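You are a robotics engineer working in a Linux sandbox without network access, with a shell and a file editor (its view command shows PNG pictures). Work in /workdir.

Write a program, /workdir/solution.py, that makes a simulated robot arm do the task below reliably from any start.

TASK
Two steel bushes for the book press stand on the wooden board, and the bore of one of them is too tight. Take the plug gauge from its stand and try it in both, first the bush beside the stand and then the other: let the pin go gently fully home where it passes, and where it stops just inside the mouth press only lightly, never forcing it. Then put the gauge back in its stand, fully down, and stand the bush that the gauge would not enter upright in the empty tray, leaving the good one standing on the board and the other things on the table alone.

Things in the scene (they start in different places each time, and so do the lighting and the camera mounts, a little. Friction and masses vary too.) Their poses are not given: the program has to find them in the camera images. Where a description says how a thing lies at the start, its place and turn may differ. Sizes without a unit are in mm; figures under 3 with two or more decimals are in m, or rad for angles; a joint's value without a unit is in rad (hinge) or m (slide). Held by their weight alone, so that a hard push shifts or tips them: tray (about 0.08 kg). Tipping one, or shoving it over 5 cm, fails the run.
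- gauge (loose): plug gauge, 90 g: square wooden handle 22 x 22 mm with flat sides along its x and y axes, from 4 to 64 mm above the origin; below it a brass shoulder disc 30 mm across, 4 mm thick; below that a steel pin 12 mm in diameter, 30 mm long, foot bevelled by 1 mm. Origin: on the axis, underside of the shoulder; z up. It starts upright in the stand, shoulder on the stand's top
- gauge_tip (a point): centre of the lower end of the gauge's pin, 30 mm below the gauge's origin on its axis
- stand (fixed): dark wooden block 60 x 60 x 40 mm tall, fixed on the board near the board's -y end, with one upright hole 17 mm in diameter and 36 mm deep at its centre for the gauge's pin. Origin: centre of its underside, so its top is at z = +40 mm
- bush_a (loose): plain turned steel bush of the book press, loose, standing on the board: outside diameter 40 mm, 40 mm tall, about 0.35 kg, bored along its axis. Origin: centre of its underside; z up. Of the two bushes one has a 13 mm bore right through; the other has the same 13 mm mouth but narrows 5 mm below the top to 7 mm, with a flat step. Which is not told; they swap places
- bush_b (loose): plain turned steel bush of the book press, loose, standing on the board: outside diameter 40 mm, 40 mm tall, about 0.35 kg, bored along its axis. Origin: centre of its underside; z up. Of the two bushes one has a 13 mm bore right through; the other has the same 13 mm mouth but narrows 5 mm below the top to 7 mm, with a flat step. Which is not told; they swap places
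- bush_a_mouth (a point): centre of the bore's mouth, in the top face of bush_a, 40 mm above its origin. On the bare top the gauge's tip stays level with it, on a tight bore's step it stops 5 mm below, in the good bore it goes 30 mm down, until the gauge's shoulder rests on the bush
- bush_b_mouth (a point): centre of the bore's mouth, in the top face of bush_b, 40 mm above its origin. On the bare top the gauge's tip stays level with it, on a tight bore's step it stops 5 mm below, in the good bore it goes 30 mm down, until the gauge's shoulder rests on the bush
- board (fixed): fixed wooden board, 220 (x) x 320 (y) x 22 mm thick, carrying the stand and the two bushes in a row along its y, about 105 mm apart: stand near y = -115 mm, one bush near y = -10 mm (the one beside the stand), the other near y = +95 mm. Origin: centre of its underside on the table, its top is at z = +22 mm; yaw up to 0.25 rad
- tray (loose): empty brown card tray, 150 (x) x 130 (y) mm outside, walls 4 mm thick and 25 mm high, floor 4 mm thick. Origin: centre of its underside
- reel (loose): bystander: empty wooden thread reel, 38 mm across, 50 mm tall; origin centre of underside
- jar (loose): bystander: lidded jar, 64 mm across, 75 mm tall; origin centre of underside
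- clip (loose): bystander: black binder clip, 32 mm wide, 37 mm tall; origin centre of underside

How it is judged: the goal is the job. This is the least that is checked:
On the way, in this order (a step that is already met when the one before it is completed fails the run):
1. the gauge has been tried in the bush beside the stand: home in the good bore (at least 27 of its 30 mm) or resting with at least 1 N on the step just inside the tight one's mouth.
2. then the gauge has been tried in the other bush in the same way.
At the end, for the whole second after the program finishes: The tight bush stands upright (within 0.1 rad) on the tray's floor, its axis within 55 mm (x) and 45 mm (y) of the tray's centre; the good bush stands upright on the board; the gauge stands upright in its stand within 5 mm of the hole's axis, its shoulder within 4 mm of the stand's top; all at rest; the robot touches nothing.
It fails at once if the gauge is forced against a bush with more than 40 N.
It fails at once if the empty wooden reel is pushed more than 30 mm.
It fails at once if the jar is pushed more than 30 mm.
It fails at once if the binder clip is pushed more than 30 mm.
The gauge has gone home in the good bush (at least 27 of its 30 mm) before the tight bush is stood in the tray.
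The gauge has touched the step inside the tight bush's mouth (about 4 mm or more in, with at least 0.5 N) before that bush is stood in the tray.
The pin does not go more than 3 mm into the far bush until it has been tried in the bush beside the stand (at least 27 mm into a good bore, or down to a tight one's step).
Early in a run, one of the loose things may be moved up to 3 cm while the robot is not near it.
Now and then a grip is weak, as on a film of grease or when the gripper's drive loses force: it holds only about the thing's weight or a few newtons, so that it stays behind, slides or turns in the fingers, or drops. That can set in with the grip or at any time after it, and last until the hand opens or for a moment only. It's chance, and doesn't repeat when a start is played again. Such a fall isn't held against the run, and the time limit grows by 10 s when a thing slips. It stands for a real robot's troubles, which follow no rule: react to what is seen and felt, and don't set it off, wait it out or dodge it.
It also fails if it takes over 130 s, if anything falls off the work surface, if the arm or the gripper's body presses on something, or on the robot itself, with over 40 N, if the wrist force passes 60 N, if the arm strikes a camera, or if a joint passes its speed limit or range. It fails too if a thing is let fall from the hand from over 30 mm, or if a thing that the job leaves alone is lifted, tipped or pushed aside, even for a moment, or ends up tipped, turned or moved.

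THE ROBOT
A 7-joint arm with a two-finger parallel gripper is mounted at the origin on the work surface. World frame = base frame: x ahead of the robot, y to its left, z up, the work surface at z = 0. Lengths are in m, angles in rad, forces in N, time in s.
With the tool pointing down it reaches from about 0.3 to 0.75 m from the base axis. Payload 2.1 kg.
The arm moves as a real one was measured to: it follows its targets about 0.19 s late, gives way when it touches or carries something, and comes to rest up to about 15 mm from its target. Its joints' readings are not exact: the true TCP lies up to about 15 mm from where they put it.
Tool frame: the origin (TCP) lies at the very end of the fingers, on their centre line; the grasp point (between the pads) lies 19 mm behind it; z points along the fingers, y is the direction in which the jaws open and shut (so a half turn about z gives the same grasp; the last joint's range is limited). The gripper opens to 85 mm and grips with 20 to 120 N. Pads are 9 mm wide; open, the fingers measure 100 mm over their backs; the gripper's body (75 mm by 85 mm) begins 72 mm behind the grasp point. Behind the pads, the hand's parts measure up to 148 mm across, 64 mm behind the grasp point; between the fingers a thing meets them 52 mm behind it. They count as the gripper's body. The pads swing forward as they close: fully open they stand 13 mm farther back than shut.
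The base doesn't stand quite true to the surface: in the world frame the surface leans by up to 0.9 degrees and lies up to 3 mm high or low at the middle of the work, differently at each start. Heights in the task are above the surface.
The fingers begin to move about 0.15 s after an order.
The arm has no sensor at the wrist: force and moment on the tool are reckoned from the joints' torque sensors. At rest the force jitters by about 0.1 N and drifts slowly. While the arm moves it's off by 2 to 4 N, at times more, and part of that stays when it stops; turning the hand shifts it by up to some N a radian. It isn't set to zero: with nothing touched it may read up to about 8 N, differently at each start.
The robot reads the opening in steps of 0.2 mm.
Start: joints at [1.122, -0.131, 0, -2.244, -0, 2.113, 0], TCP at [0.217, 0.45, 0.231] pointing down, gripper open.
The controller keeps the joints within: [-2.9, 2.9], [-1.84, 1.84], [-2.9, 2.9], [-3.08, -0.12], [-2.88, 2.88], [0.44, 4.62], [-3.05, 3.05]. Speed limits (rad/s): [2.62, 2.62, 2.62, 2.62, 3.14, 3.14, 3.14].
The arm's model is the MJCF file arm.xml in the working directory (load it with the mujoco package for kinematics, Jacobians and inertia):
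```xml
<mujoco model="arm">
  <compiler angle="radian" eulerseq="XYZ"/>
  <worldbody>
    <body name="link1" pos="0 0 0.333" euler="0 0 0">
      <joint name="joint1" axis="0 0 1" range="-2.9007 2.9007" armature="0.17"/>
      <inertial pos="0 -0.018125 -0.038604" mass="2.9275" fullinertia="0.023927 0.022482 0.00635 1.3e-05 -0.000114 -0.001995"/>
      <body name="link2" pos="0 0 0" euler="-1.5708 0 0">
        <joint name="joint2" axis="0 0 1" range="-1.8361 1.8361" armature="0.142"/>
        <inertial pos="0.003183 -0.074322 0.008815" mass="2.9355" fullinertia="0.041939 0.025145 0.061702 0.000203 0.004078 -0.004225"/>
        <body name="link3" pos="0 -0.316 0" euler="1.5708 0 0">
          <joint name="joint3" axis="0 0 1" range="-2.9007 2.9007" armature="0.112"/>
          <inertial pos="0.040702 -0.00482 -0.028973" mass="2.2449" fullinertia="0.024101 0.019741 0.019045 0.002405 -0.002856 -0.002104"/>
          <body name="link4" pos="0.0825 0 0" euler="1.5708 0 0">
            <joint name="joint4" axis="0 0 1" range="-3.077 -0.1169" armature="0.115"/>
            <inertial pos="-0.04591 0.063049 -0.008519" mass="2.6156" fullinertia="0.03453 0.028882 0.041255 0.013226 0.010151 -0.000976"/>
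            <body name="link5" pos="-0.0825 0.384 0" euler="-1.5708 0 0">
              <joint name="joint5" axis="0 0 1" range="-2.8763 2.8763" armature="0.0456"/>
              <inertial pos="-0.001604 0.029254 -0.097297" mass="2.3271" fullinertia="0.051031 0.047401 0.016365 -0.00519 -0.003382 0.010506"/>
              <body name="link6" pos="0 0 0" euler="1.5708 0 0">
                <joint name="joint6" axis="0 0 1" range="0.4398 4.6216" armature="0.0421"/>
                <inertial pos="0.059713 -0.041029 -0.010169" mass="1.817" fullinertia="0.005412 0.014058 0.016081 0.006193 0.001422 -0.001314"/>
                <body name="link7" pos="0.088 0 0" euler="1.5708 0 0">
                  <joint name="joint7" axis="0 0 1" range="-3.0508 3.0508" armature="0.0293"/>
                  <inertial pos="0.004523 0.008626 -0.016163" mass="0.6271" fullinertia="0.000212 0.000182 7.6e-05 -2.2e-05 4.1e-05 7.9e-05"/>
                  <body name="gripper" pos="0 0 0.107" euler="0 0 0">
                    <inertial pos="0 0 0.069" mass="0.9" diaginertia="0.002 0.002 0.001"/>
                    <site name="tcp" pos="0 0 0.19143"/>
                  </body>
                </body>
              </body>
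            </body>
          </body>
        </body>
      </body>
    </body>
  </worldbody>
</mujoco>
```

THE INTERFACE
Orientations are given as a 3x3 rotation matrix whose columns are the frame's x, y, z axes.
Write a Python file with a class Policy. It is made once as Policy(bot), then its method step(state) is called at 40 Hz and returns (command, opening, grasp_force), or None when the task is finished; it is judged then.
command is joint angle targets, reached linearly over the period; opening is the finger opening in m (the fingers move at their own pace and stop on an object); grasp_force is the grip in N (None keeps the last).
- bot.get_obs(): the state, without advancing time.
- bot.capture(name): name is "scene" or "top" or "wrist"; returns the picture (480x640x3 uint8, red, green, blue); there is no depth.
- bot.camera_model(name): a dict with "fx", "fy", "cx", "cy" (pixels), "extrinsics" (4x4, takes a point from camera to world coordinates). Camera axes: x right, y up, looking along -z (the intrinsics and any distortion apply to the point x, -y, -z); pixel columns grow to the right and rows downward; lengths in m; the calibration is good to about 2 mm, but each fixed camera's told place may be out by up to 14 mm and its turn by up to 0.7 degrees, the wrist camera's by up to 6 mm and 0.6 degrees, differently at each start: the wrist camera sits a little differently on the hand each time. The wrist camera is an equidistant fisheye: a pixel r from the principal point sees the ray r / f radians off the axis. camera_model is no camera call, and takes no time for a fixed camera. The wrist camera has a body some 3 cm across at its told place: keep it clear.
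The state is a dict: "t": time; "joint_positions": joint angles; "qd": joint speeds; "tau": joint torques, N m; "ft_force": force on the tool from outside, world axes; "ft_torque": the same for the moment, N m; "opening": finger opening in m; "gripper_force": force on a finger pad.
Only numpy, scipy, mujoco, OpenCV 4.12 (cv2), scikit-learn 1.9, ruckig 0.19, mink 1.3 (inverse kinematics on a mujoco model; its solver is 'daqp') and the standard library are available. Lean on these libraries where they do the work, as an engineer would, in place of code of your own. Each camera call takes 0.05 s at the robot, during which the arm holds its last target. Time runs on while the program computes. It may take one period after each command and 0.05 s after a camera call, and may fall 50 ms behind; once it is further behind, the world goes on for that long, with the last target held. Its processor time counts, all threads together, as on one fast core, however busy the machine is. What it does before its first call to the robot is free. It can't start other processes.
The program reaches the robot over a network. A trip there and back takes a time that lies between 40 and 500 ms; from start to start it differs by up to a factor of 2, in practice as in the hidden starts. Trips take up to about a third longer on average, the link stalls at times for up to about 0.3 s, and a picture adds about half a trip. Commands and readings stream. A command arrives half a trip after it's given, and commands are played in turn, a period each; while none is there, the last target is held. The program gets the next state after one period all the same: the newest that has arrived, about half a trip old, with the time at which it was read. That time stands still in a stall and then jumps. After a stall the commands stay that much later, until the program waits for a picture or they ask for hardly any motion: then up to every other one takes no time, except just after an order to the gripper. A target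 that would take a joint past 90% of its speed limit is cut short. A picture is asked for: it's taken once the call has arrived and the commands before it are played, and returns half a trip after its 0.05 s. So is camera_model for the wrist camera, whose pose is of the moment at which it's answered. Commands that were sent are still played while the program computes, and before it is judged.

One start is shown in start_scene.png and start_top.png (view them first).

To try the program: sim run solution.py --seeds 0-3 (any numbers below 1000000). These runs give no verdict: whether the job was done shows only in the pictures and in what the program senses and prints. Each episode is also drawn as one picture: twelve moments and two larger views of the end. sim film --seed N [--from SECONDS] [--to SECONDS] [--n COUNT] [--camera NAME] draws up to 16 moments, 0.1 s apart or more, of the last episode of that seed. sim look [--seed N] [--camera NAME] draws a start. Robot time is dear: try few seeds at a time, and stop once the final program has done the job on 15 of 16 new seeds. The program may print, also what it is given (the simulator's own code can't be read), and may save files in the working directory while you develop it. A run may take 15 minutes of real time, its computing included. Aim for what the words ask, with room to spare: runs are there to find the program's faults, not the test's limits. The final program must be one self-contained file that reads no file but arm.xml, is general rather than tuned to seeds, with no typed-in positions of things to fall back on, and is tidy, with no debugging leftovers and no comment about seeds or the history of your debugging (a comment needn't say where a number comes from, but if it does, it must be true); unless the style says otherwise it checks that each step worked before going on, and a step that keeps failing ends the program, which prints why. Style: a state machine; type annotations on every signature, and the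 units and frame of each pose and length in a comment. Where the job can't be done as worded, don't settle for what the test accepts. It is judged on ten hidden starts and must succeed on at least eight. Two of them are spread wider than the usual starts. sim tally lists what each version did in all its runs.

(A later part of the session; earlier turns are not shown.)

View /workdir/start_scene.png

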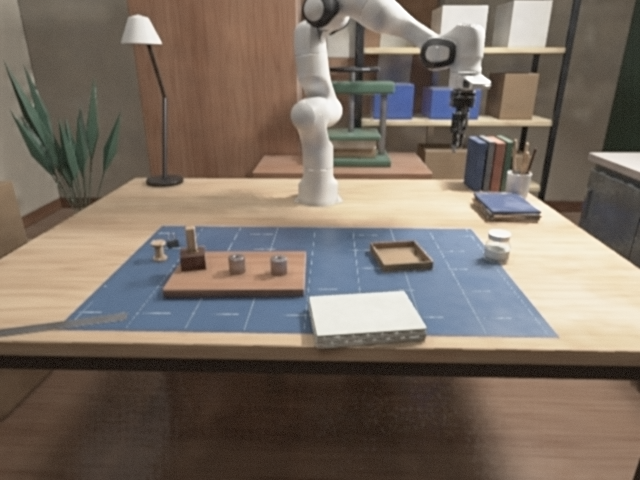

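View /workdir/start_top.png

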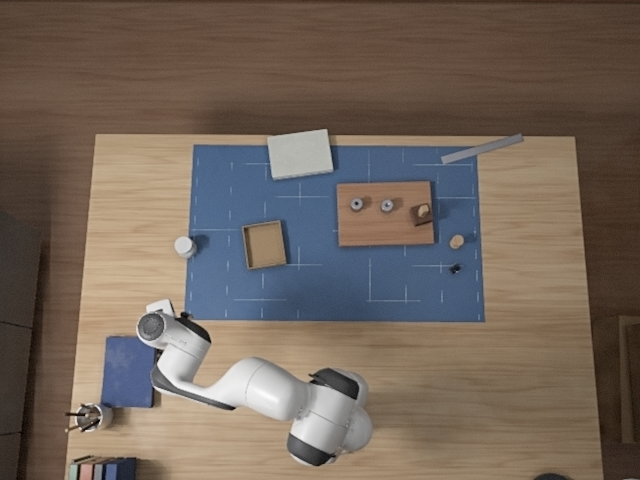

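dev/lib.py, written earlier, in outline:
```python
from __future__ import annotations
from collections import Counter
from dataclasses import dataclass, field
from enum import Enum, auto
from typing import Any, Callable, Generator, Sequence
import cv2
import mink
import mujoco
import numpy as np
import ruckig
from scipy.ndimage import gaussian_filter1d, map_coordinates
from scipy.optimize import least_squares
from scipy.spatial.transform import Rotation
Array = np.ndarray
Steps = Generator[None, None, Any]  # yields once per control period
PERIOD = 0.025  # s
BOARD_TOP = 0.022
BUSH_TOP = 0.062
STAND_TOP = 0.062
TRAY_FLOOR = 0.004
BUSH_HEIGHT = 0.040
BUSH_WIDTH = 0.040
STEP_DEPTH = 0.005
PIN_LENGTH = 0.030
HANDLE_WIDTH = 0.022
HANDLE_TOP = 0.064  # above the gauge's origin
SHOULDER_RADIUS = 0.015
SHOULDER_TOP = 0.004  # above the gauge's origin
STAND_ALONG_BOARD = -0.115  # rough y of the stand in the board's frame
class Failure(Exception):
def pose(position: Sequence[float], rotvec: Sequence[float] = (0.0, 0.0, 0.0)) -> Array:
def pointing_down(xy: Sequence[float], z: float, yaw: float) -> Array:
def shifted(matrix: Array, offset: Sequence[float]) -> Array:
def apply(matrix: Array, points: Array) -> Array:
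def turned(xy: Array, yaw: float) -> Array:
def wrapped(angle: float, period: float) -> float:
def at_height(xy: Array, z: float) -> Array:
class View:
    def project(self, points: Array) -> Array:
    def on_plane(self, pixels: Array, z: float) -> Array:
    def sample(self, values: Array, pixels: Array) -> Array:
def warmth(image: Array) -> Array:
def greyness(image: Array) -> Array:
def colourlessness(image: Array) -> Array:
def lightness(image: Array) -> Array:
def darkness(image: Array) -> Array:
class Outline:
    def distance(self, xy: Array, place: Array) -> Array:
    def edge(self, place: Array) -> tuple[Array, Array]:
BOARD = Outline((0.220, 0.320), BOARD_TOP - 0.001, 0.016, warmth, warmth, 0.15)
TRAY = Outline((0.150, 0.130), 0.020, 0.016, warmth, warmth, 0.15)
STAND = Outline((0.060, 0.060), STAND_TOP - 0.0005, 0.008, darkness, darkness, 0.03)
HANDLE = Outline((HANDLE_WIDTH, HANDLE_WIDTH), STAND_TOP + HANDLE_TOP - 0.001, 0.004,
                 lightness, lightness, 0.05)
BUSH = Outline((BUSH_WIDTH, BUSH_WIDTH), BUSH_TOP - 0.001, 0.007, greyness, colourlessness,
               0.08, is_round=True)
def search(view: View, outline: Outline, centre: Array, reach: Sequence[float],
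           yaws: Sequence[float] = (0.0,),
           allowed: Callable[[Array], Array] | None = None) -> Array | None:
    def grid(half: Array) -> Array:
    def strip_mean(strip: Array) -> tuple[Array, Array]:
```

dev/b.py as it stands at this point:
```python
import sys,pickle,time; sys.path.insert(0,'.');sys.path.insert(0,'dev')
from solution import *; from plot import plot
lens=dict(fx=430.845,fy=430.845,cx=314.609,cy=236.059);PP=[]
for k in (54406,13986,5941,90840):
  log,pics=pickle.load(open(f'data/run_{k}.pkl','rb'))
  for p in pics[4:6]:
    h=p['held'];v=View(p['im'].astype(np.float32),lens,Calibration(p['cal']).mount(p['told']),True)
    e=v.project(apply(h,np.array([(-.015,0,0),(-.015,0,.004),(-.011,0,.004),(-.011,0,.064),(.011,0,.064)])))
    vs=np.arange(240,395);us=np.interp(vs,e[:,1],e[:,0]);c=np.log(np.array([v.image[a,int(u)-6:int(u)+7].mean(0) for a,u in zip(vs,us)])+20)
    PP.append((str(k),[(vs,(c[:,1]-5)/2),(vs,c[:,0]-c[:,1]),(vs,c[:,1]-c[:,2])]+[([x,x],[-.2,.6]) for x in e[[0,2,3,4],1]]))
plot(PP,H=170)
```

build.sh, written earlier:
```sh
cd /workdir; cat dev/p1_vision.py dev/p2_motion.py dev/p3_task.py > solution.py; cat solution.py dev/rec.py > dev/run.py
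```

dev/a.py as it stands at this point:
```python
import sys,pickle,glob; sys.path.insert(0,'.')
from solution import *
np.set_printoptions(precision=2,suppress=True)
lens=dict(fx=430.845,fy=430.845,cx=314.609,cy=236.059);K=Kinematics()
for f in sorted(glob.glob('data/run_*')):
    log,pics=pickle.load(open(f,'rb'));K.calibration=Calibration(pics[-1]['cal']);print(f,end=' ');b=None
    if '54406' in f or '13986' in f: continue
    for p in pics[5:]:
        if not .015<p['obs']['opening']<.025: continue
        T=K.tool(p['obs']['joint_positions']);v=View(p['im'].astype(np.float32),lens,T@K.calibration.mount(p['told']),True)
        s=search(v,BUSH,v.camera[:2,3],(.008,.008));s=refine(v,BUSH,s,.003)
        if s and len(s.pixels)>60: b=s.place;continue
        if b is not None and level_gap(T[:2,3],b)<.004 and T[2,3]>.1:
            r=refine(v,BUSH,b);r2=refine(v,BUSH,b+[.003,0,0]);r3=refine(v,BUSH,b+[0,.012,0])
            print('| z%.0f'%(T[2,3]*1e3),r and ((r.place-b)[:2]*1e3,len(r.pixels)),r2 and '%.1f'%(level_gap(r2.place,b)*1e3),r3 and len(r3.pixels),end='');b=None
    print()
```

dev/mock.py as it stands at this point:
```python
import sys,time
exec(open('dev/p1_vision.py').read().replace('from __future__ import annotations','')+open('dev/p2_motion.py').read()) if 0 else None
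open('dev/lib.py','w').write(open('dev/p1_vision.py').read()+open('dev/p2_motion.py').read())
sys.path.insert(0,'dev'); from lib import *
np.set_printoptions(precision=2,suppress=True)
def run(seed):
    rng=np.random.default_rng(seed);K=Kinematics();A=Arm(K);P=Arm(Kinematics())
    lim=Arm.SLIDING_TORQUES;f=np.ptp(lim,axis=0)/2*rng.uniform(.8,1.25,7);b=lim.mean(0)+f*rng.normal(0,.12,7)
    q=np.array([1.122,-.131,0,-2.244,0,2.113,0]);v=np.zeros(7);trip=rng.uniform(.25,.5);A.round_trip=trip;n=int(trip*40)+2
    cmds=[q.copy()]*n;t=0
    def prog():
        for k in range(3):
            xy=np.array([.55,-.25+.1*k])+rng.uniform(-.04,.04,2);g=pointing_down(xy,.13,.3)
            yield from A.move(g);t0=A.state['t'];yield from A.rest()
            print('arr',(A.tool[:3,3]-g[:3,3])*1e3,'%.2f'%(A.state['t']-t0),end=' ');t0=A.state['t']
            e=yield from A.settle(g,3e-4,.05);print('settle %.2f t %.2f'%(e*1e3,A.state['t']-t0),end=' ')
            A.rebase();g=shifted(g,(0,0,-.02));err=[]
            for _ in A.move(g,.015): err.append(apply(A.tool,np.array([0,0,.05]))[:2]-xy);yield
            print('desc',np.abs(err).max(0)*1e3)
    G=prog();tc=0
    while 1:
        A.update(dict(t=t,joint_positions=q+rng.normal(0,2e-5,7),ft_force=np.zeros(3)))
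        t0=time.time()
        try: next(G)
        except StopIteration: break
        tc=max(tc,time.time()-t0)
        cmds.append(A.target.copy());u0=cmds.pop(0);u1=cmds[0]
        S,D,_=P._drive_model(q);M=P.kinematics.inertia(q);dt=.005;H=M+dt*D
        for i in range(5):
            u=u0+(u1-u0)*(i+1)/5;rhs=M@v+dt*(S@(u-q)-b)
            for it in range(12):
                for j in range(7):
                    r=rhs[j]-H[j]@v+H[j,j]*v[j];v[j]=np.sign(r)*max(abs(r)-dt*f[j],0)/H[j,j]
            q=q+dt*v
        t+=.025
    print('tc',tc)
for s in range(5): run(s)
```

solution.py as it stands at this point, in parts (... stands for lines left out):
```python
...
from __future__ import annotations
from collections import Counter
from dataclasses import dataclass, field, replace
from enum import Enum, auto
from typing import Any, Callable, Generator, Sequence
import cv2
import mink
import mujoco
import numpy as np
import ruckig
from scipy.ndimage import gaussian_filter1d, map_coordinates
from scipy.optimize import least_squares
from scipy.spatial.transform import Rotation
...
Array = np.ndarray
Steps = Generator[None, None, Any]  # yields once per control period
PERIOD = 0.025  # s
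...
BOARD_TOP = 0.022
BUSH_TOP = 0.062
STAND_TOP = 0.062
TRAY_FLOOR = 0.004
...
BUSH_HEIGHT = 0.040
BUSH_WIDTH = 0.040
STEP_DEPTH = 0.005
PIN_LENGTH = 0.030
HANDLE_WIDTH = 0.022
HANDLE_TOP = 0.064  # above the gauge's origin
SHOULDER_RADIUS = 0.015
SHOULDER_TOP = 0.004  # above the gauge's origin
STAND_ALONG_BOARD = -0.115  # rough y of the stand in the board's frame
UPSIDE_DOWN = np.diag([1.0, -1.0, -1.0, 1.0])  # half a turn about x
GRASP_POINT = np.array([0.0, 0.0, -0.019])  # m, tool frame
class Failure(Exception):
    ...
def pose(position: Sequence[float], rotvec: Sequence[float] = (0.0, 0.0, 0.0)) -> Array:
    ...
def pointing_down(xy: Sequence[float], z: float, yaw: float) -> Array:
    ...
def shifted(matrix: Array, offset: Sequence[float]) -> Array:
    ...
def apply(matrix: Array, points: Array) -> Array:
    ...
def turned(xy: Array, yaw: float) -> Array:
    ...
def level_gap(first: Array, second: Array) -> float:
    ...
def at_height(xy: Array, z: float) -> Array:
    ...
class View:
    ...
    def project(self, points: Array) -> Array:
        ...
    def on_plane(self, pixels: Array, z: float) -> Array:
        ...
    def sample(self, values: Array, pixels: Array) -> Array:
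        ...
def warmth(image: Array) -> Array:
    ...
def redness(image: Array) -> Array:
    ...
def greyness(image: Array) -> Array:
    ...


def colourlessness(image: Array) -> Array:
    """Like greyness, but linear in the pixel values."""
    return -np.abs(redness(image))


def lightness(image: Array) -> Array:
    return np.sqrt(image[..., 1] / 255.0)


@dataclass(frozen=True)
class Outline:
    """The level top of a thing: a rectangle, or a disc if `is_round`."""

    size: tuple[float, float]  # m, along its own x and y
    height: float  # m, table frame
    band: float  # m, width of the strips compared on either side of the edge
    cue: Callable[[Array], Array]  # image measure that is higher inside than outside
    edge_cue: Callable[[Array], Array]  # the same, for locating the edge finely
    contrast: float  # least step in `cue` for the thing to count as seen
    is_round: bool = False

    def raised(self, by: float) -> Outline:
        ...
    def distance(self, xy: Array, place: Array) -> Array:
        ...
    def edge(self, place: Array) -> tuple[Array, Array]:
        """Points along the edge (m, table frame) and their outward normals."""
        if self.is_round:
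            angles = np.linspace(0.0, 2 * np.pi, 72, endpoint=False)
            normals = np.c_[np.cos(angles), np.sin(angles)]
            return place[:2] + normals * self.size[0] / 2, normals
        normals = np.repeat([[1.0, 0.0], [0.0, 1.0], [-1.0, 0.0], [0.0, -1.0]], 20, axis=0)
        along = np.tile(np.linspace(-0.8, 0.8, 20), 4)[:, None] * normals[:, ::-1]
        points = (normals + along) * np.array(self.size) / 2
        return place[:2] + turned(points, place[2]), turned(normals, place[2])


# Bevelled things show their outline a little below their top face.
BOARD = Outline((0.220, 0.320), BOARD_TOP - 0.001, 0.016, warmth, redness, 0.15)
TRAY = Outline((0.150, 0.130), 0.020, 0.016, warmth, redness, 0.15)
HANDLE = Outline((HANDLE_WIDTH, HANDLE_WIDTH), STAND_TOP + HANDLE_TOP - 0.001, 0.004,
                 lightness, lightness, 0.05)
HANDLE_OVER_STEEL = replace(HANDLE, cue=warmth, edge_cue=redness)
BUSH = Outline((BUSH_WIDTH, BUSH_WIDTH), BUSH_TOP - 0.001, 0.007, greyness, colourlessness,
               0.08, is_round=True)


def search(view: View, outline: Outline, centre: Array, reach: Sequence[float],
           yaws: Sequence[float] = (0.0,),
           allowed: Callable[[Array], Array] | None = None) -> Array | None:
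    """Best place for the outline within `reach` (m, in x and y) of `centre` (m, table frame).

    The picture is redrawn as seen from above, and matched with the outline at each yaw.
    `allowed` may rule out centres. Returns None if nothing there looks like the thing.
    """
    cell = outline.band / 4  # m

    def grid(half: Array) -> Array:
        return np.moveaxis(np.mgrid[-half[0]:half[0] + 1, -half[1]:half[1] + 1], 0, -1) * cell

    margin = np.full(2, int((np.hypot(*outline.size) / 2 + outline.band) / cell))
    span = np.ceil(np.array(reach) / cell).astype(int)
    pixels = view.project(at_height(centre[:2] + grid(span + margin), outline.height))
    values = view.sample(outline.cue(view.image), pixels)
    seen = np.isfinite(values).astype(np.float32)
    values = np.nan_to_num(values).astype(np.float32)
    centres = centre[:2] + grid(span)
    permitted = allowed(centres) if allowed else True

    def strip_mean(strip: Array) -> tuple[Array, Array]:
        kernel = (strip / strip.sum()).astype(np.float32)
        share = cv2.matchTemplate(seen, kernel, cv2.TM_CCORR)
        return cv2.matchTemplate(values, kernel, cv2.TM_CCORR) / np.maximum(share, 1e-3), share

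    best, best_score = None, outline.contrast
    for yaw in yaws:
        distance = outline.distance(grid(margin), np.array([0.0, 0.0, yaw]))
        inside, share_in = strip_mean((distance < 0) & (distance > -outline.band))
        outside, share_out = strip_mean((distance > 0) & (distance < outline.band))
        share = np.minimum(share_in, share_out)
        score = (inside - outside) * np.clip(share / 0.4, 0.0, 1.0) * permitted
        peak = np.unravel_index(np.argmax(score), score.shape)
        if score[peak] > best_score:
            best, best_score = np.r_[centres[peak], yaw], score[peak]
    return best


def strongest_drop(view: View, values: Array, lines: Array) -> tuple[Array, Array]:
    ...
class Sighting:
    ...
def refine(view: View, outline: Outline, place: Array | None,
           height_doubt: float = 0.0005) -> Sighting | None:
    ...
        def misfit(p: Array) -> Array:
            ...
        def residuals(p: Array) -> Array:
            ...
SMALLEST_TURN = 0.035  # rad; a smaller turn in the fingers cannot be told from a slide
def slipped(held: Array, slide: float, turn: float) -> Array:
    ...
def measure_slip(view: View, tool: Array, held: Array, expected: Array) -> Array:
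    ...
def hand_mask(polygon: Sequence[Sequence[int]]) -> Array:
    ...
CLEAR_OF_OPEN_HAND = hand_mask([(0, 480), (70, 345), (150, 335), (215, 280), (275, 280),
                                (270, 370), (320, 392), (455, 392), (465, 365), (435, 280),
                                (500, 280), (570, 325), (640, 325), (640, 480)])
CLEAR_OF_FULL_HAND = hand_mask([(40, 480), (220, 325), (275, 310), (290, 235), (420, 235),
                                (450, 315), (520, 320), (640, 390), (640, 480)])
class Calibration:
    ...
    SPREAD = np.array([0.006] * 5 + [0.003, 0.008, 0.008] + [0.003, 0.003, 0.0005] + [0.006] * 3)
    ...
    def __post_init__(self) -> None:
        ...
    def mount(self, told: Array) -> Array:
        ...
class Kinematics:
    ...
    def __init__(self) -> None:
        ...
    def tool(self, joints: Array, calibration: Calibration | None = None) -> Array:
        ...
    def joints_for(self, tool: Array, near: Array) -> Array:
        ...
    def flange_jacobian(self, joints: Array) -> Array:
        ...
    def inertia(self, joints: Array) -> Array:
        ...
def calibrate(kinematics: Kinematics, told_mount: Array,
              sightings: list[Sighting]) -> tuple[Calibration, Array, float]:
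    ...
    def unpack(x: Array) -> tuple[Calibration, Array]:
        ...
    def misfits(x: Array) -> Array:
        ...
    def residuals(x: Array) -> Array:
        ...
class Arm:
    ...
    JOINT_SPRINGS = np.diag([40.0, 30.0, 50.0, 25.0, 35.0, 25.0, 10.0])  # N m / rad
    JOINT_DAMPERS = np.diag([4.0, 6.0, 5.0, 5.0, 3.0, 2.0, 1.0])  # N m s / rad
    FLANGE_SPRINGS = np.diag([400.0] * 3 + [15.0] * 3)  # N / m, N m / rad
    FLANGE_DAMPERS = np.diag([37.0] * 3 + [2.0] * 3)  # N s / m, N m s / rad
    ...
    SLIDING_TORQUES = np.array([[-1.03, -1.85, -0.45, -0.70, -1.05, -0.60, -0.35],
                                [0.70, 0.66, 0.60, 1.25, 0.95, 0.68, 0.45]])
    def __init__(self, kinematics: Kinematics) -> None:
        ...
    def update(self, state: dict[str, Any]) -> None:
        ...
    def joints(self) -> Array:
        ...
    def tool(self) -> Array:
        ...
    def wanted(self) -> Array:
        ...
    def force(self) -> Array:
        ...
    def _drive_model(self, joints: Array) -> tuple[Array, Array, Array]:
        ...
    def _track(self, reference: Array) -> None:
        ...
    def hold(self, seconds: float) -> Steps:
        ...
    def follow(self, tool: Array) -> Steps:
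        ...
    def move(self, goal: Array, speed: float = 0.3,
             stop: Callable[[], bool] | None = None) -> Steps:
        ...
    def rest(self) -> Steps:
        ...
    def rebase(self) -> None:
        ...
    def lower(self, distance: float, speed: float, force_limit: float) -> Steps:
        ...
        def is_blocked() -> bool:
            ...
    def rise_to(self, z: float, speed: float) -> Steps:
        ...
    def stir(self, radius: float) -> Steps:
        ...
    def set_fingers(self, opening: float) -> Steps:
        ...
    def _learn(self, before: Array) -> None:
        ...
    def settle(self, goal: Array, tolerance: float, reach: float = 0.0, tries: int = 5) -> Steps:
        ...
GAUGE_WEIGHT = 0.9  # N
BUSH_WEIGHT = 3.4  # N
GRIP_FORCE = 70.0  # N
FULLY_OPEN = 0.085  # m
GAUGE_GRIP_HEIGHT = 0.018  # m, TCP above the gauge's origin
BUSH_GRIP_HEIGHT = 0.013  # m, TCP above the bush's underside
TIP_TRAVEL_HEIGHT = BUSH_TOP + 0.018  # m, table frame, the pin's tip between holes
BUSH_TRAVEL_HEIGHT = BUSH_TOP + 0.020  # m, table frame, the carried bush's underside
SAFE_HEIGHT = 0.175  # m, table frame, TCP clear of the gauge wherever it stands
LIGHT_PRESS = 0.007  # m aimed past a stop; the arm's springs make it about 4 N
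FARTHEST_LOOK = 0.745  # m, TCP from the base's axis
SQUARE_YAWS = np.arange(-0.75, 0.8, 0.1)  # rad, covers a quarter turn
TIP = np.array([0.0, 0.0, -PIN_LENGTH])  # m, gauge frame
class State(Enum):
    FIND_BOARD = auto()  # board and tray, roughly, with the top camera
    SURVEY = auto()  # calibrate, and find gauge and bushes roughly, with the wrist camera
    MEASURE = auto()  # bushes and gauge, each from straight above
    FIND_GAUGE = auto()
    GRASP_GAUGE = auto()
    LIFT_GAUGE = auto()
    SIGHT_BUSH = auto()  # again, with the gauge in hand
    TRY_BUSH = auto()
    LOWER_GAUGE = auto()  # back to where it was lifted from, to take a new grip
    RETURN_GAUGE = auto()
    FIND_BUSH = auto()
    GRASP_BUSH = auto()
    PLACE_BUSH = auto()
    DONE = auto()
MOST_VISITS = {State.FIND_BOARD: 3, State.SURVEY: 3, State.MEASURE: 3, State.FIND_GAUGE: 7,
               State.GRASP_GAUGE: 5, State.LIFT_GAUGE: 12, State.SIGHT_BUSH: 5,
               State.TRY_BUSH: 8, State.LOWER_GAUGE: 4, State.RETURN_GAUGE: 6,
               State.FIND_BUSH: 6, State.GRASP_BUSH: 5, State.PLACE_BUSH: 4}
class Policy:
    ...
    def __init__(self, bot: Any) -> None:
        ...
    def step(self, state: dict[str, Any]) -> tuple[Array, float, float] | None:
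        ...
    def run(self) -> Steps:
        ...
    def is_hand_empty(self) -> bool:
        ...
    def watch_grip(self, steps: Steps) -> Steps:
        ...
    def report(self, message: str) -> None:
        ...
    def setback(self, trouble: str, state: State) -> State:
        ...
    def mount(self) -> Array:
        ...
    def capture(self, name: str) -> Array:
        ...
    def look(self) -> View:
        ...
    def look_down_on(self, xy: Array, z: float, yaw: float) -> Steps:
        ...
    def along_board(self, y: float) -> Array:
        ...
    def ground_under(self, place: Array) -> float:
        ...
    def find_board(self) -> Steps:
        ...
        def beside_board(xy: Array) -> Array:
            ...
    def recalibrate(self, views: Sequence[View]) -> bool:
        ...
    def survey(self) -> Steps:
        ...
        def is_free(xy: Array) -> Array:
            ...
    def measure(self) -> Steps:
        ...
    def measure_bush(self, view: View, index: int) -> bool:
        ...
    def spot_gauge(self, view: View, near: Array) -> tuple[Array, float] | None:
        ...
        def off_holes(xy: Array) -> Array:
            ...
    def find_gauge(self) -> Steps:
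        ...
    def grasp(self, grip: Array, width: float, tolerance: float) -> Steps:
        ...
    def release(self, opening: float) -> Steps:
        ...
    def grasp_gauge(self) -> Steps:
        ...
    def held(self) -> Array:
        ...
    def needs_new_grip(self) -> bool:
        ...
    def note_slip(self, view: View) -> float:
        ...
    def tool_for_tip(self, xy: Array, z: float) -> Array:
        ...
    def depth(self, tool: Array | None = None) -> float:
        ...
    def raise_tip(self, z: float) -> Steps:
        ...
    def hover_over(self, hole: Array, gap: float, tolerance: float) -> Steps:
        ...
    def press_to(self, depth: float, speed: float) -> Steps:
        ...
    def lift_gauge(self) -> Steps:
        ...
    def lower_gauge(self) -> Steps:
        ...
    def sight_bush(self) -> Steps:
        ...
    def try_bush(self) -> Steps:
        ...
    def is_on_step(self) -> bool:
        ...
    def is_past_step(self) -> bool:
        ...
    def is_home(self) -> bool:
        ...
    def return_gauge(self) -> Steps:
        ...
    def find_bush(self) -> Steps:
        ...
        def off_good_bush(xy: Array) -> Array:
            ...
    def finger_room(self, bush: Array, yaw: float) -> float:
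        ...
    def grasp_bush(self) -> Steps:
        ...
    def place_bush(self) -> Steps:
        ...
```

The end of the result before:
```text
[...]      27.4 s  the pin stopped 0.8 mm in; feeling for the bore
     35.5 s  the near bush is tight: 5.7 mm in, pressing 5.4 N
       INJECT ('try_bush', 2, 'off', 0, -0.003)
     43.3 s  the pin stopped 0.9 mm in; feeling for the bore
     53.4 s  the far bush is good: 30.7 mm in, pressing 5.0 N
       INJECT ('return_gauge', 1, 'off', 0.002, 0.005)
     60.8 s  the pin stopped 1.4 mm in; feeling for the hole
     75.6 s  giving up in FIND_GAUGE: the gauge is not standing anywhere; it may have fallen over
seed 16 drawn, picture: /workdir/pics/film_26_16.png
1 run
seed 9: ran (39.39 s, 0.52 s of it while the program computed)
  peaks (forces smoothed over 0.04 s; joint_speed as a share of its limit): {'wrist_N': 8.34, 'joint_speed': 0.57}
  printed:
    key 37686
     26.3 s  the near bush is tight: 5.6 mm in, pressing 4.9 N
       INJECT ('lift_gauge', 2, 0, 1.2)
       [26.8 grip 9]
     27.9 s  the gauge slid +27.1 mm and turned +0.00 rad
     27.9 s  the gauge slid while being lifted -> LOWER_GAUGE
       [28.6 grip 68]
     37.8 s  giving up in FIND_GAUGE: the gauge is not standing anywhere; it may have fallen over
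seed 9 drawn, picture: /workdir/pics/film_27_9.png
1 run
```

```bash
cd /workdir; python - <<'E'
import pickle,cv2,numpy as np
rows=[]
for k,ii in ((67336,(-5,-4,-3)),(37686,(-4,-3,-2))):
    log,pics=pickle.load(open(f'data/run_{k}.pkl','rb'));print([round(p['obs']['t'],1) for p in pics])
    rows.append(np.hstack([pics[i]['im'][...,::-1] for i in ii]))
cv2.imwrite('m.png',np.vstack(rows))
E
```

View /workdir/m.png

```text
[0.8, 4.5, 7.0, 9.5, 11.6, 13.7, 18.2, 20.2, 24.3, 27.4, 35.5, 37.1, 40.2, 43.3, 50.5, 53.4, 55.5, 60.8, 66.9, 71.3, 73.5, 75.6]
[0.7, 4.1, 6.6, 8.9, 10.8, 12.8, 16.9, 18.9, 23.4, 26.3, 27.9, 33.6, 35.6, 37.8]
```

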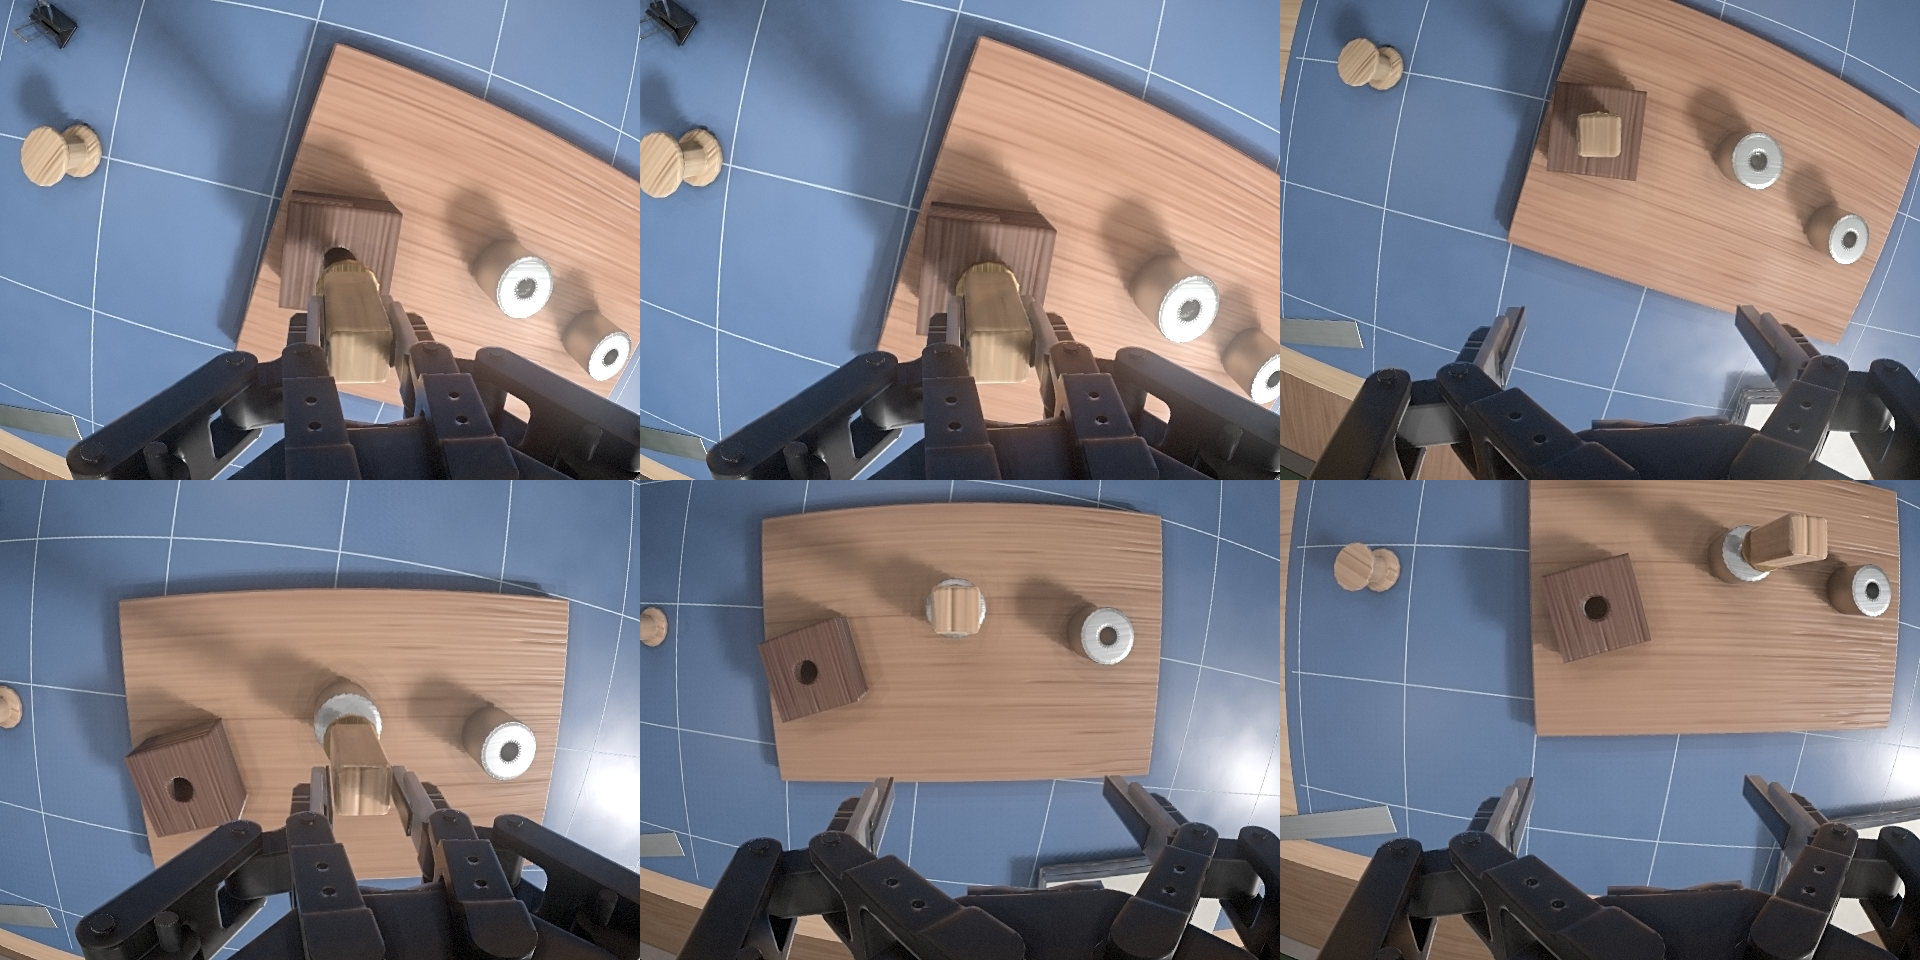

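```bash
cd /workdir; cat > dev/a.py <<'E'
import sys,pickle,glob; sys.path.insert(0,'.')
from solution import *
np.set_printoptions(precision=1,suppress=True)
lens=dict(fx=430.845,fy=430.845,cx=314.609,cy=236.059);K=Kinematics();ims=[]
for f in sorted(glob.glob('data/run_*')):
    log,pics=pickle.load(open(f,'rb'));K.calibration=Calibration(pics[-1]['cal'])
    for p in pics[3:]:
        T=K.tool(p['obs']['joint_positions'])
        if p['obs']['opening']<.08 or not (abs(T[2,3]-.175)<.004 or abs(T[2,3]-.15)<.006 or p is pics[-1] and len(pics)==20): continue
        v=View(p['im'].astype(np.float32),lens,T@K.calibration.mount(p['told']),True,CLEAR_OF_OPEN_HAND)
        print(len(ims),f[9:-4],'%.0f'%(T[2,3]*1e3),end=' ');im=p['im'][...,::-1].copy()
        for H,h in ((HANDLE,0),(HANDLE_OVER_STEEL,0),(HANDLE_OVER_STEEL,.025)):
            o=H.raised(h);s=search(v,o,v.camera[:2,3],(.012,.012),SQUARE_YAWS);r=refine(v,o,s,.02)
            print('|',s is not None,r and (len(r.pixels),'%.1f'%((r.height-o.height)*1e3)),end=' ')
        print()
        ims.append(cv2.putText(cv2.resize(im[85:185,265:365],None,fx=1.6,fy=1.6),str(len(ims)),(0,15),0,.6,(0,0,0)))
ims+=[ims[0]*0]*(-len(ims)%10);cv2.imwrite('m.png',np.vstack([np.hstack(ims[i:i+10]) for i in range(0,len(ims),10)]))
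E
python dev/a.py
```

View /workdir/m.png

```text
0 13016 150 | True (74, '2.0') | False None | True (24, '1.2') 
1 13016 174 | True (68, '3.9') | False None | True (20, '0.3') 
2 13986 150 | True (77, '0.7') | False None | True (20, '0.2') 
3 13986 229 | False None | False None | False None 
4 20645 150 | True (74, '2.4') | False None | True (20, '0.6') 
5 20645 175 | True (75, '2.7') | False None | False None 
6 26032 150 | True (79, '0.9') | False None | False None 
7 26032 175 | True (78, '0.3') | False None | False None 
8 28742 150 | True (54, '-2.3') | False None | True (20, '0.6') 
9 28742 174 | True (19, '-4.8') | False None | False None 
10 28742 175 | False None | False None | False None 
11 28742 175 | False None | False None | False None 
12 28742 175 | True (26, '26.7') | False None | False None 
13 31095 150 | True (74, '1.5') | False None | False None 
14 31095 175 | True (79, '2.9') | False None | False None 
15 37686 148 | True (20, '-8.9') | False None | False None 
16 37686 149 | True (23, '-11.2') | False None | False None 
17 37686 150 | True (79, '2.1') | False None | False None 
18 37686 175 | True (41, '6.9') | False None | False None 
19 37686 175 | False None | False None | False None 
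20 37686 175 | True (22, '27.7') | False None | False None 
21 40946 150 | True (74, '0.8') | False None | True (20, '0.3') 
22 40946 175 | True (72, '2.0') | False None | False None 
23 40946 175 | True (66, '1.2') | False None | True (20, '0.3') 
24 54406 150 | True (75, '1.1') | False None | False None 
25 54406 228 | True (66, '-21.0') | False None | False None 
26 5941 150 | True (72, '0.7') | False None | False None 
27 5941 150 | False None | False None | False None 
28 60288 150 | True (74, '1.2') | False None | True (20, '0.3') 
29 60288 175 | True (74, '1.7') | False None | True (20, '0.6') 
30 67336 149 | True (25, '7.0') | False None | False None 
31 67336 149 | False None | False None | False None 
32 67336 150 | True (71, '1.9') | False None | True (20, '1.4') 
33 67336 175 | True (54, '0.4') | False None | True (20, '0.3') 
34 67336 174 | False None | False None | False None 
35 67336 175 | False None | False None | False None 
36 69380 150 | True (79, '1.3') | False None | False None 
37 69380 175 | True (74, '1.8') | False None | False None 
38 73360 150 | True (80, '1.3') | False None | True (20, '0.4') 
39 73360 174 | True (76, '2.8') | False None | False None 
40 90840 150 | True (77, '1.3') | False None | True (20, '0.4') 
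41 90840 150 | False None | False None | False None 
42 96287 150 | True (79, '0.5') | False None | False None 
43 96287 175 | True (73, '2.6') | False None | False None 
44 96877 150 | True (73, '1.4') | False None | True (20, '0.3') 
45 96877 175 | True (52, '15.7') | True (76, '-2.1') | False None 
46 96877 175 | True (75, '3.8') | False None | True (20, '0.2')
```

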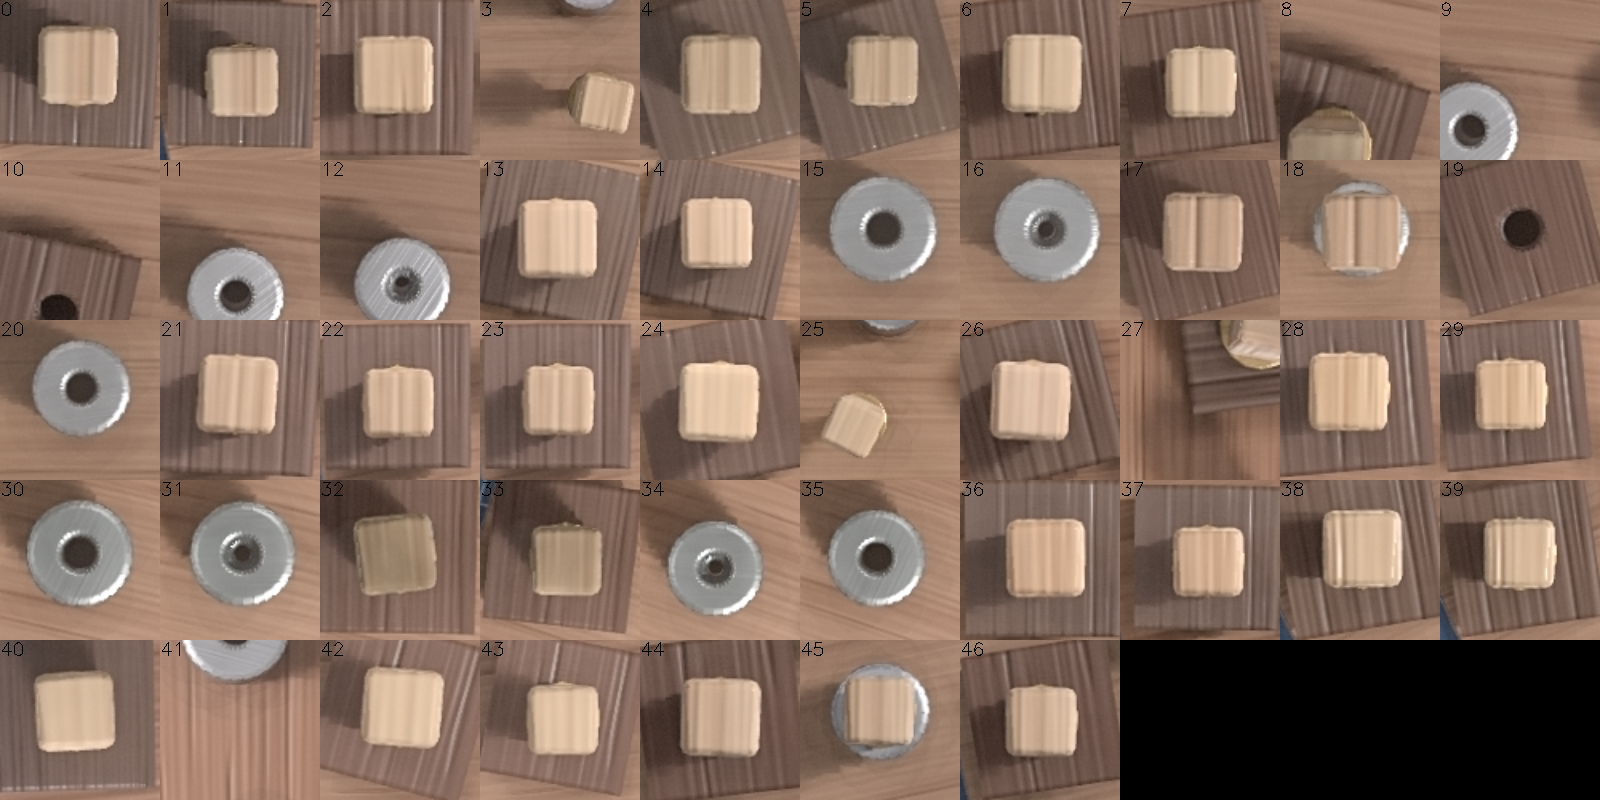

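```bash
cd /workdir; python - <<'E'
s=open('dev/p1_vision.py').read()
a=s.index("def lightness(");b=s.index("@dataclass(frozen=True)")
s=s[:a]+'''def lightness(image: Array) -> Array:
    return np.sqrt(image[..., 1] / 255.0)


def paleness(image: Array) -> Array:
    """High on the handle's pale, yellowish wood, even in shade; low on the redder woods."""
    red, green, blue = cv2.split(np.log(image + 20.0))
    return 0.5 * lightness(image) + 2.0 * (green - 0.65 * red - 0.35 * blue)


'''+s[b:]
s=s.replace("                 lightness, lightness, 0.05)","                 paleness, paleness, 0.05)")
s=s.replace("cue=warmth, edge_cue=redness)","cue=warmth, edge_cue=redness, contrast=0.02)")
open('dev/p1_vision.py','w').write(s)
E
sh dev/build.sh; sed 's/^    return best$/    search.score=best_score; return best/' solution.py > dev/lib.py; cat > dev/a.py <<'E'
import sys,pickle,glob; sys.path.insert(0,'dev')
from lib import *
np.set_printoptions(precision=2,suppress=True)
lens=dict(fx=430.845,fy=430.845,cx=314.609,cy=236.059);K=Kinematics();n=0
OLD=replace(HANDLE,cue=lightness,edge_cue=lightness)
for f in sorted(glob.glob('data/run_*')):
    log,pics=pickle.load(open(f,'rb'));K.calibration=Calibration(pics[-1]['cal'])
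    for i,p in enumerate(pics):
        T=K.tool(p['obs']['joint_positions'])
        if i in (0,1) or p['obs']['opening']<.08 or not (i==2 or abs(T[2,3]-.175)<.004 or abs(T[2,3]-.15)<.006 or p is pics[-1] and len(pics)==20): continue
        v=View(p['im'].astype(np.float32),lens,T@K.calibration.mount(p['told']),True,CLEAR_OF_OPEN_HAND)
        print('--' if i==2 else n,f[9:-4],'%.0f'%(T[2,3]*1e3),end=' ');n+=i!=2;R=[]
        for H,h,re in ((OLD,0,.04),(HANDLE,0,.04),(HANDLE_OVER_STEEL,0,.012),(HANDLE_OVER_STEEL,.025,.012))[:2 if i==2 else 4]:
            o=H.raised(h);s=search(v,o,v.camera[:2,3],(re,re),SQUARE_YAWS);r=refine(v,o,s,.02);R.append(r)
            print('| %.2f'%search.score,r and '%d %.1f'%(len(r.pixels),(r.height-o.height)*1e3),end=' ')
        print((R[0].place-R[1].place)*1e3 if R[0] and R[1] else '')
E
python dev/a.py
```

```text
-- 13016 217 | 0.21 37 3.8 | 0.16 38 3.7 [ 0.11  0.   -9.32]
0 13016 150 | 0.20 74 2.0 | 0.17 75 2.4 | 0.04 20 0.6 | 0.09 24 1.2 [-0.01  0.01  1.69]
1 13016 174 | 0.21 68 3.9 | 0.17 69 4.8 | 0.03 None | 0.08 20 0.3 [ 0.06  0.   -0.12]
-- 13986 220 | 0.20 25 8.0 | 0.16 38 2.5 [   0.9    -0.6  -153.88]
2 13986 150 | 0.20 77 0.7 | 0.19 80 1.5 | 0.02 None | 0.05 20 0.2 [-0.01  0.01  1.54]
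3 13986 229 | 0.11 50 -12.9 | 0.10 47 -3.1 | 0.02 None | 0.02 None [ 0.63  0.95 -1.22]
-- 20645 220 | 0.19 56 4.1 | 0.15 54 5.8 [-0.03  1.8  -1.91]
4 20645 150 | 0.18 74 2.4 | 0.16 78 2.9 | 0.02 None | 0.05 20 0.6 [-0.01 -0.    2.88]
5 20645 175 | 0.18 75 2.7 | 0.16 73 3.5 | 0.02 None | 0.02 None [0.   0.01 3.09]
-- 26032 219 | 0.22 39 2.5 | 0.19 40 2.5 [0.07 0.03 2.44]
6 26032 150 | 0.23 79 0.9 | 0.23 79 1.6 | 0.02 None | 0.04 None [-0.01  0.01 -0.06]
7 26032 175 | 0.23 78 0.3 | 0.22 79 1.1 | 0.02 None | 0.02 None [-0.    0.01 -0.21]
-- 28742 222 | 0.17 40 3.8 | 0.15 40 3.8 [ 0.    0.21 -4.26]
8 28742 150 | 0.14 48 0.7 | 0.17 51 1.2 | 0.02 None | 0.06 20 0.6 [ 0.07 -0.02 -4.42]
9 28742 174 | 0.08 17 -4.9 | 0.11 None | 0.03 16 4.4 | 0.03 None 
10 28742 175 | 0.08 20 0.9 | 0.05 None | 0.02 None | 0.04 None 
11 28742 175 | 0.09 18 -6.3 | 0.11 17 -5.1 | 0.03 18 4.4 | 0.03 None [-0.93  0.43 13.82]
12 28742 175 | 0.11 27 -2.5 | 0.12 30 15.0 | 0.03 None | 0.02 None [  0.81   1.68 -39.63]
-- 31095 216 | 0.21 35 4.7 | 0.15 36 19.2 [  2.43  -1.98 162.24]
13 31095 150 | 0.21 74 1.5 | 0.17 78 1.6 | 0.02 None | 0.03 None [ 0.    0.01 -3.22]
14 31095 175 | 0.22 79 2.9 | 0.17 79 3.1 | 0.02 None | 0.02 None [-0.01  0.01 -0.8 ]
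-- 37686 219 | 0.19 57 2.2 | 0.16 55 4.2 [ 0.17 -0.03  5.04]
15 37686 148 | 0.06 20 -8.9 | 0.10 27 -8.7 | 0.02 None | 0.02 None [  0.93  -0.8  197.74]
16 37686 149 | 0.08 23 -11.2 | 0.11 27 -8.4 | 0.02 None | 0.02 None [   0.23   -0.95 -274.87]
17 37686 150 | 0.19 79 2.1 | 0.18 79 2.6 | 0.02 None | 0.03 None [ 0.    0.01 -0.61]
18 37686 175 | 0.07 41 6.9 | 0.07 18 8.3 | 0.04 67 19.6 | 0.02 None [-0.66 -0.04 76.97]
19 37686 175 | 0.06 20 0.7 | 0.05 None | 0.02 None | 0.02 None 
20 37686 175 | 0.06 22 27.7 | 0.09 25 19.3 | 0.02 None | 0.02 None [  -2.49   -4.61 -797.99]
-- 40946 223 | 0.20 51 5.6 | 0.17 47 9.3 [ 0.01 -0.36  9.23]
21 40946 150 | 0.19 74 0.8 | 0.17 76 1.2 | 0.03 None | 0.08 20 0.3 [-0.    0.02 -1.5 ]
22 40946 175 | 0.19 72 2.0 | 0.17 71 2.6 | 0.02 None | 0.05 20 0.4 [ 0.03  0.03 -3.62]
23 40946 175 | 0.19 66 1.2 | 0.16 71 1.6 | 0.02 None | 0.05 20 0.3 [ 0.02  0.01 -4.06]
-- 54406 223 | 0.24 38 3.1 | 0.19 46 36.5 [ 0.37 -4.91  1.92]
24 54406 150 | 0.24 75 1.1 | 0.22 77 1.6 | 0.02 None | 0.04 20 22.9 [0.   0.01 0.18]
25 54406 228 | 0.11 66 -21.0 | 0.12 61 -14.1 | 0.02 None | 0.03 24 -5.2 [ 0.18 -0.54  8.13]
-- 5941 219 | 0.24 42 13.0 | 0.18 41 13.7 [-0.05 -0.09  9.44]
26 5941 150 | 0.25 72 0.7 | 0.20 76 1.1 | 0.02 None | 0.04 None [-0.01  0.01  0.23]
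27 5941 150 | 0.17 37 2.7 | 0.13 25 -0.4 | 0.02 None | 0.02 None [  -1.93   -1.65 -627.19]
-- 60288 225 | 0.20 54 4.6 | 0.17 54 5.9 [-0.05 -0.13 -4.83]
28 60288 150 | 0.21 74 1.2 | 0.19 75 1.8 | 0.03 78 -2.6 | 0.07 20 0.3 [-0.   -0.02  1.86]
29 60288 175 | 0.22 74 1.7 | 0.20 75 2.4 | 0.02 77 -6.1 | 0.06 20 0.6 [-0.01  0.01 -2.79]
-- 67336 214 | 0.18 46 6.2 | 0.18 53 8.0 [-0.3   0.98 14.58]
30 67336 149 | 0.05 25 7.0 | 0.11 28 27.0 | 0.02 None | 0.02 None [   1.64    1.41 -225.31]
31 67336 149 | 0.05 None | 0.11 31 28.4 | 0.02 None | 0.02 None 
32 67336 150 | 0.12 71 1.9 | 0.17 79 2.3 | 0.03 None | 0.08 20 1.4 [-0.02 -0.   -0.25]
33 67336 175 | 0.15 54 0.4 | 0.18 71 3.3 | 0.03 None | 0.07 20 0.3 [ 0.07  0.17 -0.82]
34 67336 174 | 0.05 None | 0.11 29 34.4 | 0.02 None | 0.02 None 
35 67336 175 | 0.05 None | 0.10 29 32.2 | 0.02 None | 0.02 None 
-- 69380 226 | 0.20 57 -0.5 | 0.13 48 5.2 [ 0.1   1.29 25.18]
36 69380 150 | 0.19 79 1.3 | 0.14 78 1.8 | 0.03 71 -3.3 | 0.04 None [0.   0.01 0.03]
37 69380 175 | 0.20 74 1.8 | 0.15 76 2.4 | 0.03 74 -7.5 | 0.03 65 -24.5 [-0.    0.01  1.24]
-- 73360 228 | 0.20 40 2.4 | 0.16 21 20.4 [  -5.5    -2.74 -956.57]
38 73360 150 | 0.23 80 1.3 | 0.21 80 1.9 | 0.04 None | 0.09 20 0.4 [ 0.    0.01 -0.53]
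39 73360 174 | 0.23 76 2.8 | 0.20 76 3.8 | 0.02 None | 0.05 20 0.3 [ 0.01  0.01 -1.2 ]
-- 90840 222 | 0.21 59 3.4 | 0.18 59 4.1 [-0.01 -0.05  0.54]
40 90840 150 | 0.22 77 1.3 | 0.19 80 1.6 | 0.02 None | 0.07 20 0.4 [-0.01  0.    2.39]
41 90840 150 | 0.09 21 7.2 | 0.13 17 24.8 | 0.03 18 4.2 | 0.03 None [-1.08 -4.33 64.77]
-- 96287 220 | 0.19 57 6.7 | 0.18 56 32.3 [-3.01 -1.64 -2.79]
42 96287 150 | 0.19 79 0.5 | 0.21 80 1.2 | 0.02 None | 0.03 None [ 0.01 -0.01 -3.43]
43 96287 175 | 0.19 73 2.6 | 0.20 75 3.0 | 0.02 None | 0.02 None [-0.05  0.02 -1.1 ]
-- 96877 221 | 0.23 40 2.3 | 0.19 40 2.2 [-0.12  0.05 -2.62]
44 96877 150 | 0.23 73 1.4 | 0.23 76 2.1 | 0.03 None | 0.09 20 0.3 [0.   0.   0.05]
45 96877 175 | 0.11 52 15.7 | 0.09 45 -0.1 | 0.05 76 -2.1 | 0.02 None [-0.19 -2.1  45.25]
46 96877 175 | 0.24 75 3.8 | 0.23 76 4.6 | 0.02 None | 0.05 20 0.2 [-0.    0.02 -1.59]
```

```bash
cd /workdir; cat > dev/b.py <<'E'
import sys,pickle,glob; sys.path.insert(0,'dev')
from lib import *
np.set_printoptions(precision=2,suppress=True)
lens=dict(fx=430.845,fy=430.845,cx=314.609,cy=236.059);K=Kinematics();rng=np.random.default_rng(0)
def mk(a,b):
    def c(image):
        red, green, blue = cv2.split(np.log(image + 20.0))
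        return a * lightness(image) + b * (green - 0.65 * red - 0.35 * blue)
    return replace(HANDLE,cue=c,edge_cue=c)
for f in sorted(glob.glob('data/run_*')):
    log,pics=pickle.load(open(f,'rb'));K.calibration=Calibration(pics[-1]['cal']);V=[]
    for i,p in enumerate(pics):
        T=K.tool(p['obs']['joint_positions'])
        if i==2 or i>2 and p['obs']['opening']>.08 and (abs(T[2,3]-.175)<.004 or abs(T[2,3]-.15)<.006): V.append(View(p['im'].astype(np.float32),lens,T@K.calibration.mount(p['told']),True,CLEAR_OF_OPEN_HAND))
    g=None
    for v in V[1:]:
        r=refine(v,HANDLE,search(v,HANDLE,v.camera[:2,3],(.04,.04),SQUARE_YAWS),.005)
        if r and len(r.pixels)>45: g=r.place;break
    print(f[9:-4],end=' ')
    for H in (mk(1,0),mk(1,1),mk(.5,2)):
        s=search(V[0],H,g,(.05,.03),SQUARE_YAWS);print('| V2',(s-g)*[1e3,1e3,1],end=' ')
        for v in V[1:]:
            if level_gap(v.camera[:2,3],g)>.04: continue
            o=[refine(v,H,search(v,H,g+rng.normal(0,.001,3),(.03,.03),SQUARE_YAWS),.02) for _ in range(5)]
            print(min(len(r.pixels) if r else 0 for r in o),end=' ')
    print()
E
python dev/b.py
```

```text
13016 | V2 [2.   1.   0.03] 74 68 | V2 [2.   1.   0.03] 74 67 | V2 [2.   1.   0.03] 75 67 
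13986 | V2 [0. 2. 0.] 77 | V2 [0. 2. 0.] 79 | V2 [0. 2. 0.] 80 
20645 | V2 [0.   1.   0.01] 74 73 | V2 [0.   1.   0.01] 75 71 | V2 [0.   1.   0.01] 77 74 
26032 | V2 [0.   2.   0.03] 79 78 | V2 [0.   2.   0.03] 79 79 | V2 [0.   1.   0.03] 79 78 
28742 | V2 [0.   1.   0.07] 34 20 | V2 [0.   1.   0.07] 51 20 | V2 [0.   1.   0.07] 51 0 
31095 | V2 [-2.    1.    0.01] 73 79 | V2 [-2.    1.    0.01] 74 79 | V2 [-1.    2.   -0.09] 78 79 
37686 | V2 [ 0.    0.   -0.07] 79 0 | V2 [ 0.    0.   -0.07] 79 0 | V2 [ 0.    0.   -0.07] 79 0 
40946 | V2 [0.   1.   0.06] 73 71 66 | V2 [0.   1.   0.06] 74 71 67 | V2 [0.   1.   0.06] 76 70 71 
54406 | V2 [0.   2.   0.04] 74 | V2 [0.   2.   0.04] 77 | V2 [0.   2.   0.04] 77 
5941 | V2 [-1.    2.    0.04] 72 35 | V2 [-1.    2.    0.04] 75 35 | V2 [-1.    2.    0.04] 77 23 
60288 | V2 [0.   2.   0.02] 74 74 | V2 [0.   2.   0.02] 74 74 | V2 [0.   2.   0.02] 75 75 
67336 | V2 [ 0.  2. -0.] 71 54 | V2 [ 0.  2. -0.] 75 63 | V2 [ 0.  2. -0.] 79 70 
69380 | V2 [ 1.  2. -0.] 79 74 | V2 [ 1.  2. -0.] 79 74 | V2 [ 1.  2. -0.] 78 76 
73360 | V2 [ 1.    1.   -0.01] 80 75 | V2 [ 1.    1.   -0.01] 80 75 | V2 [4.   3.   0.59] 80 76 
90840 | V2 [ 0.    1.   -0.04] 77 | V2 [ 0.    1.   -0.04] 78 | V2 [ 0.    0.   -0.04] 80 
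96287 | V2 [1.   1.   0.09] 79 72 | V2 [1.   1.   0.09] 80 76 | V2 [1.   1.   0.09] 80 75 
96877 | V2 [-1.    1.    0.03] 71 74 | V2 [-1.    1.    0.03] 73 76 | V2 [-1.    1.    0.03] 76 76
```

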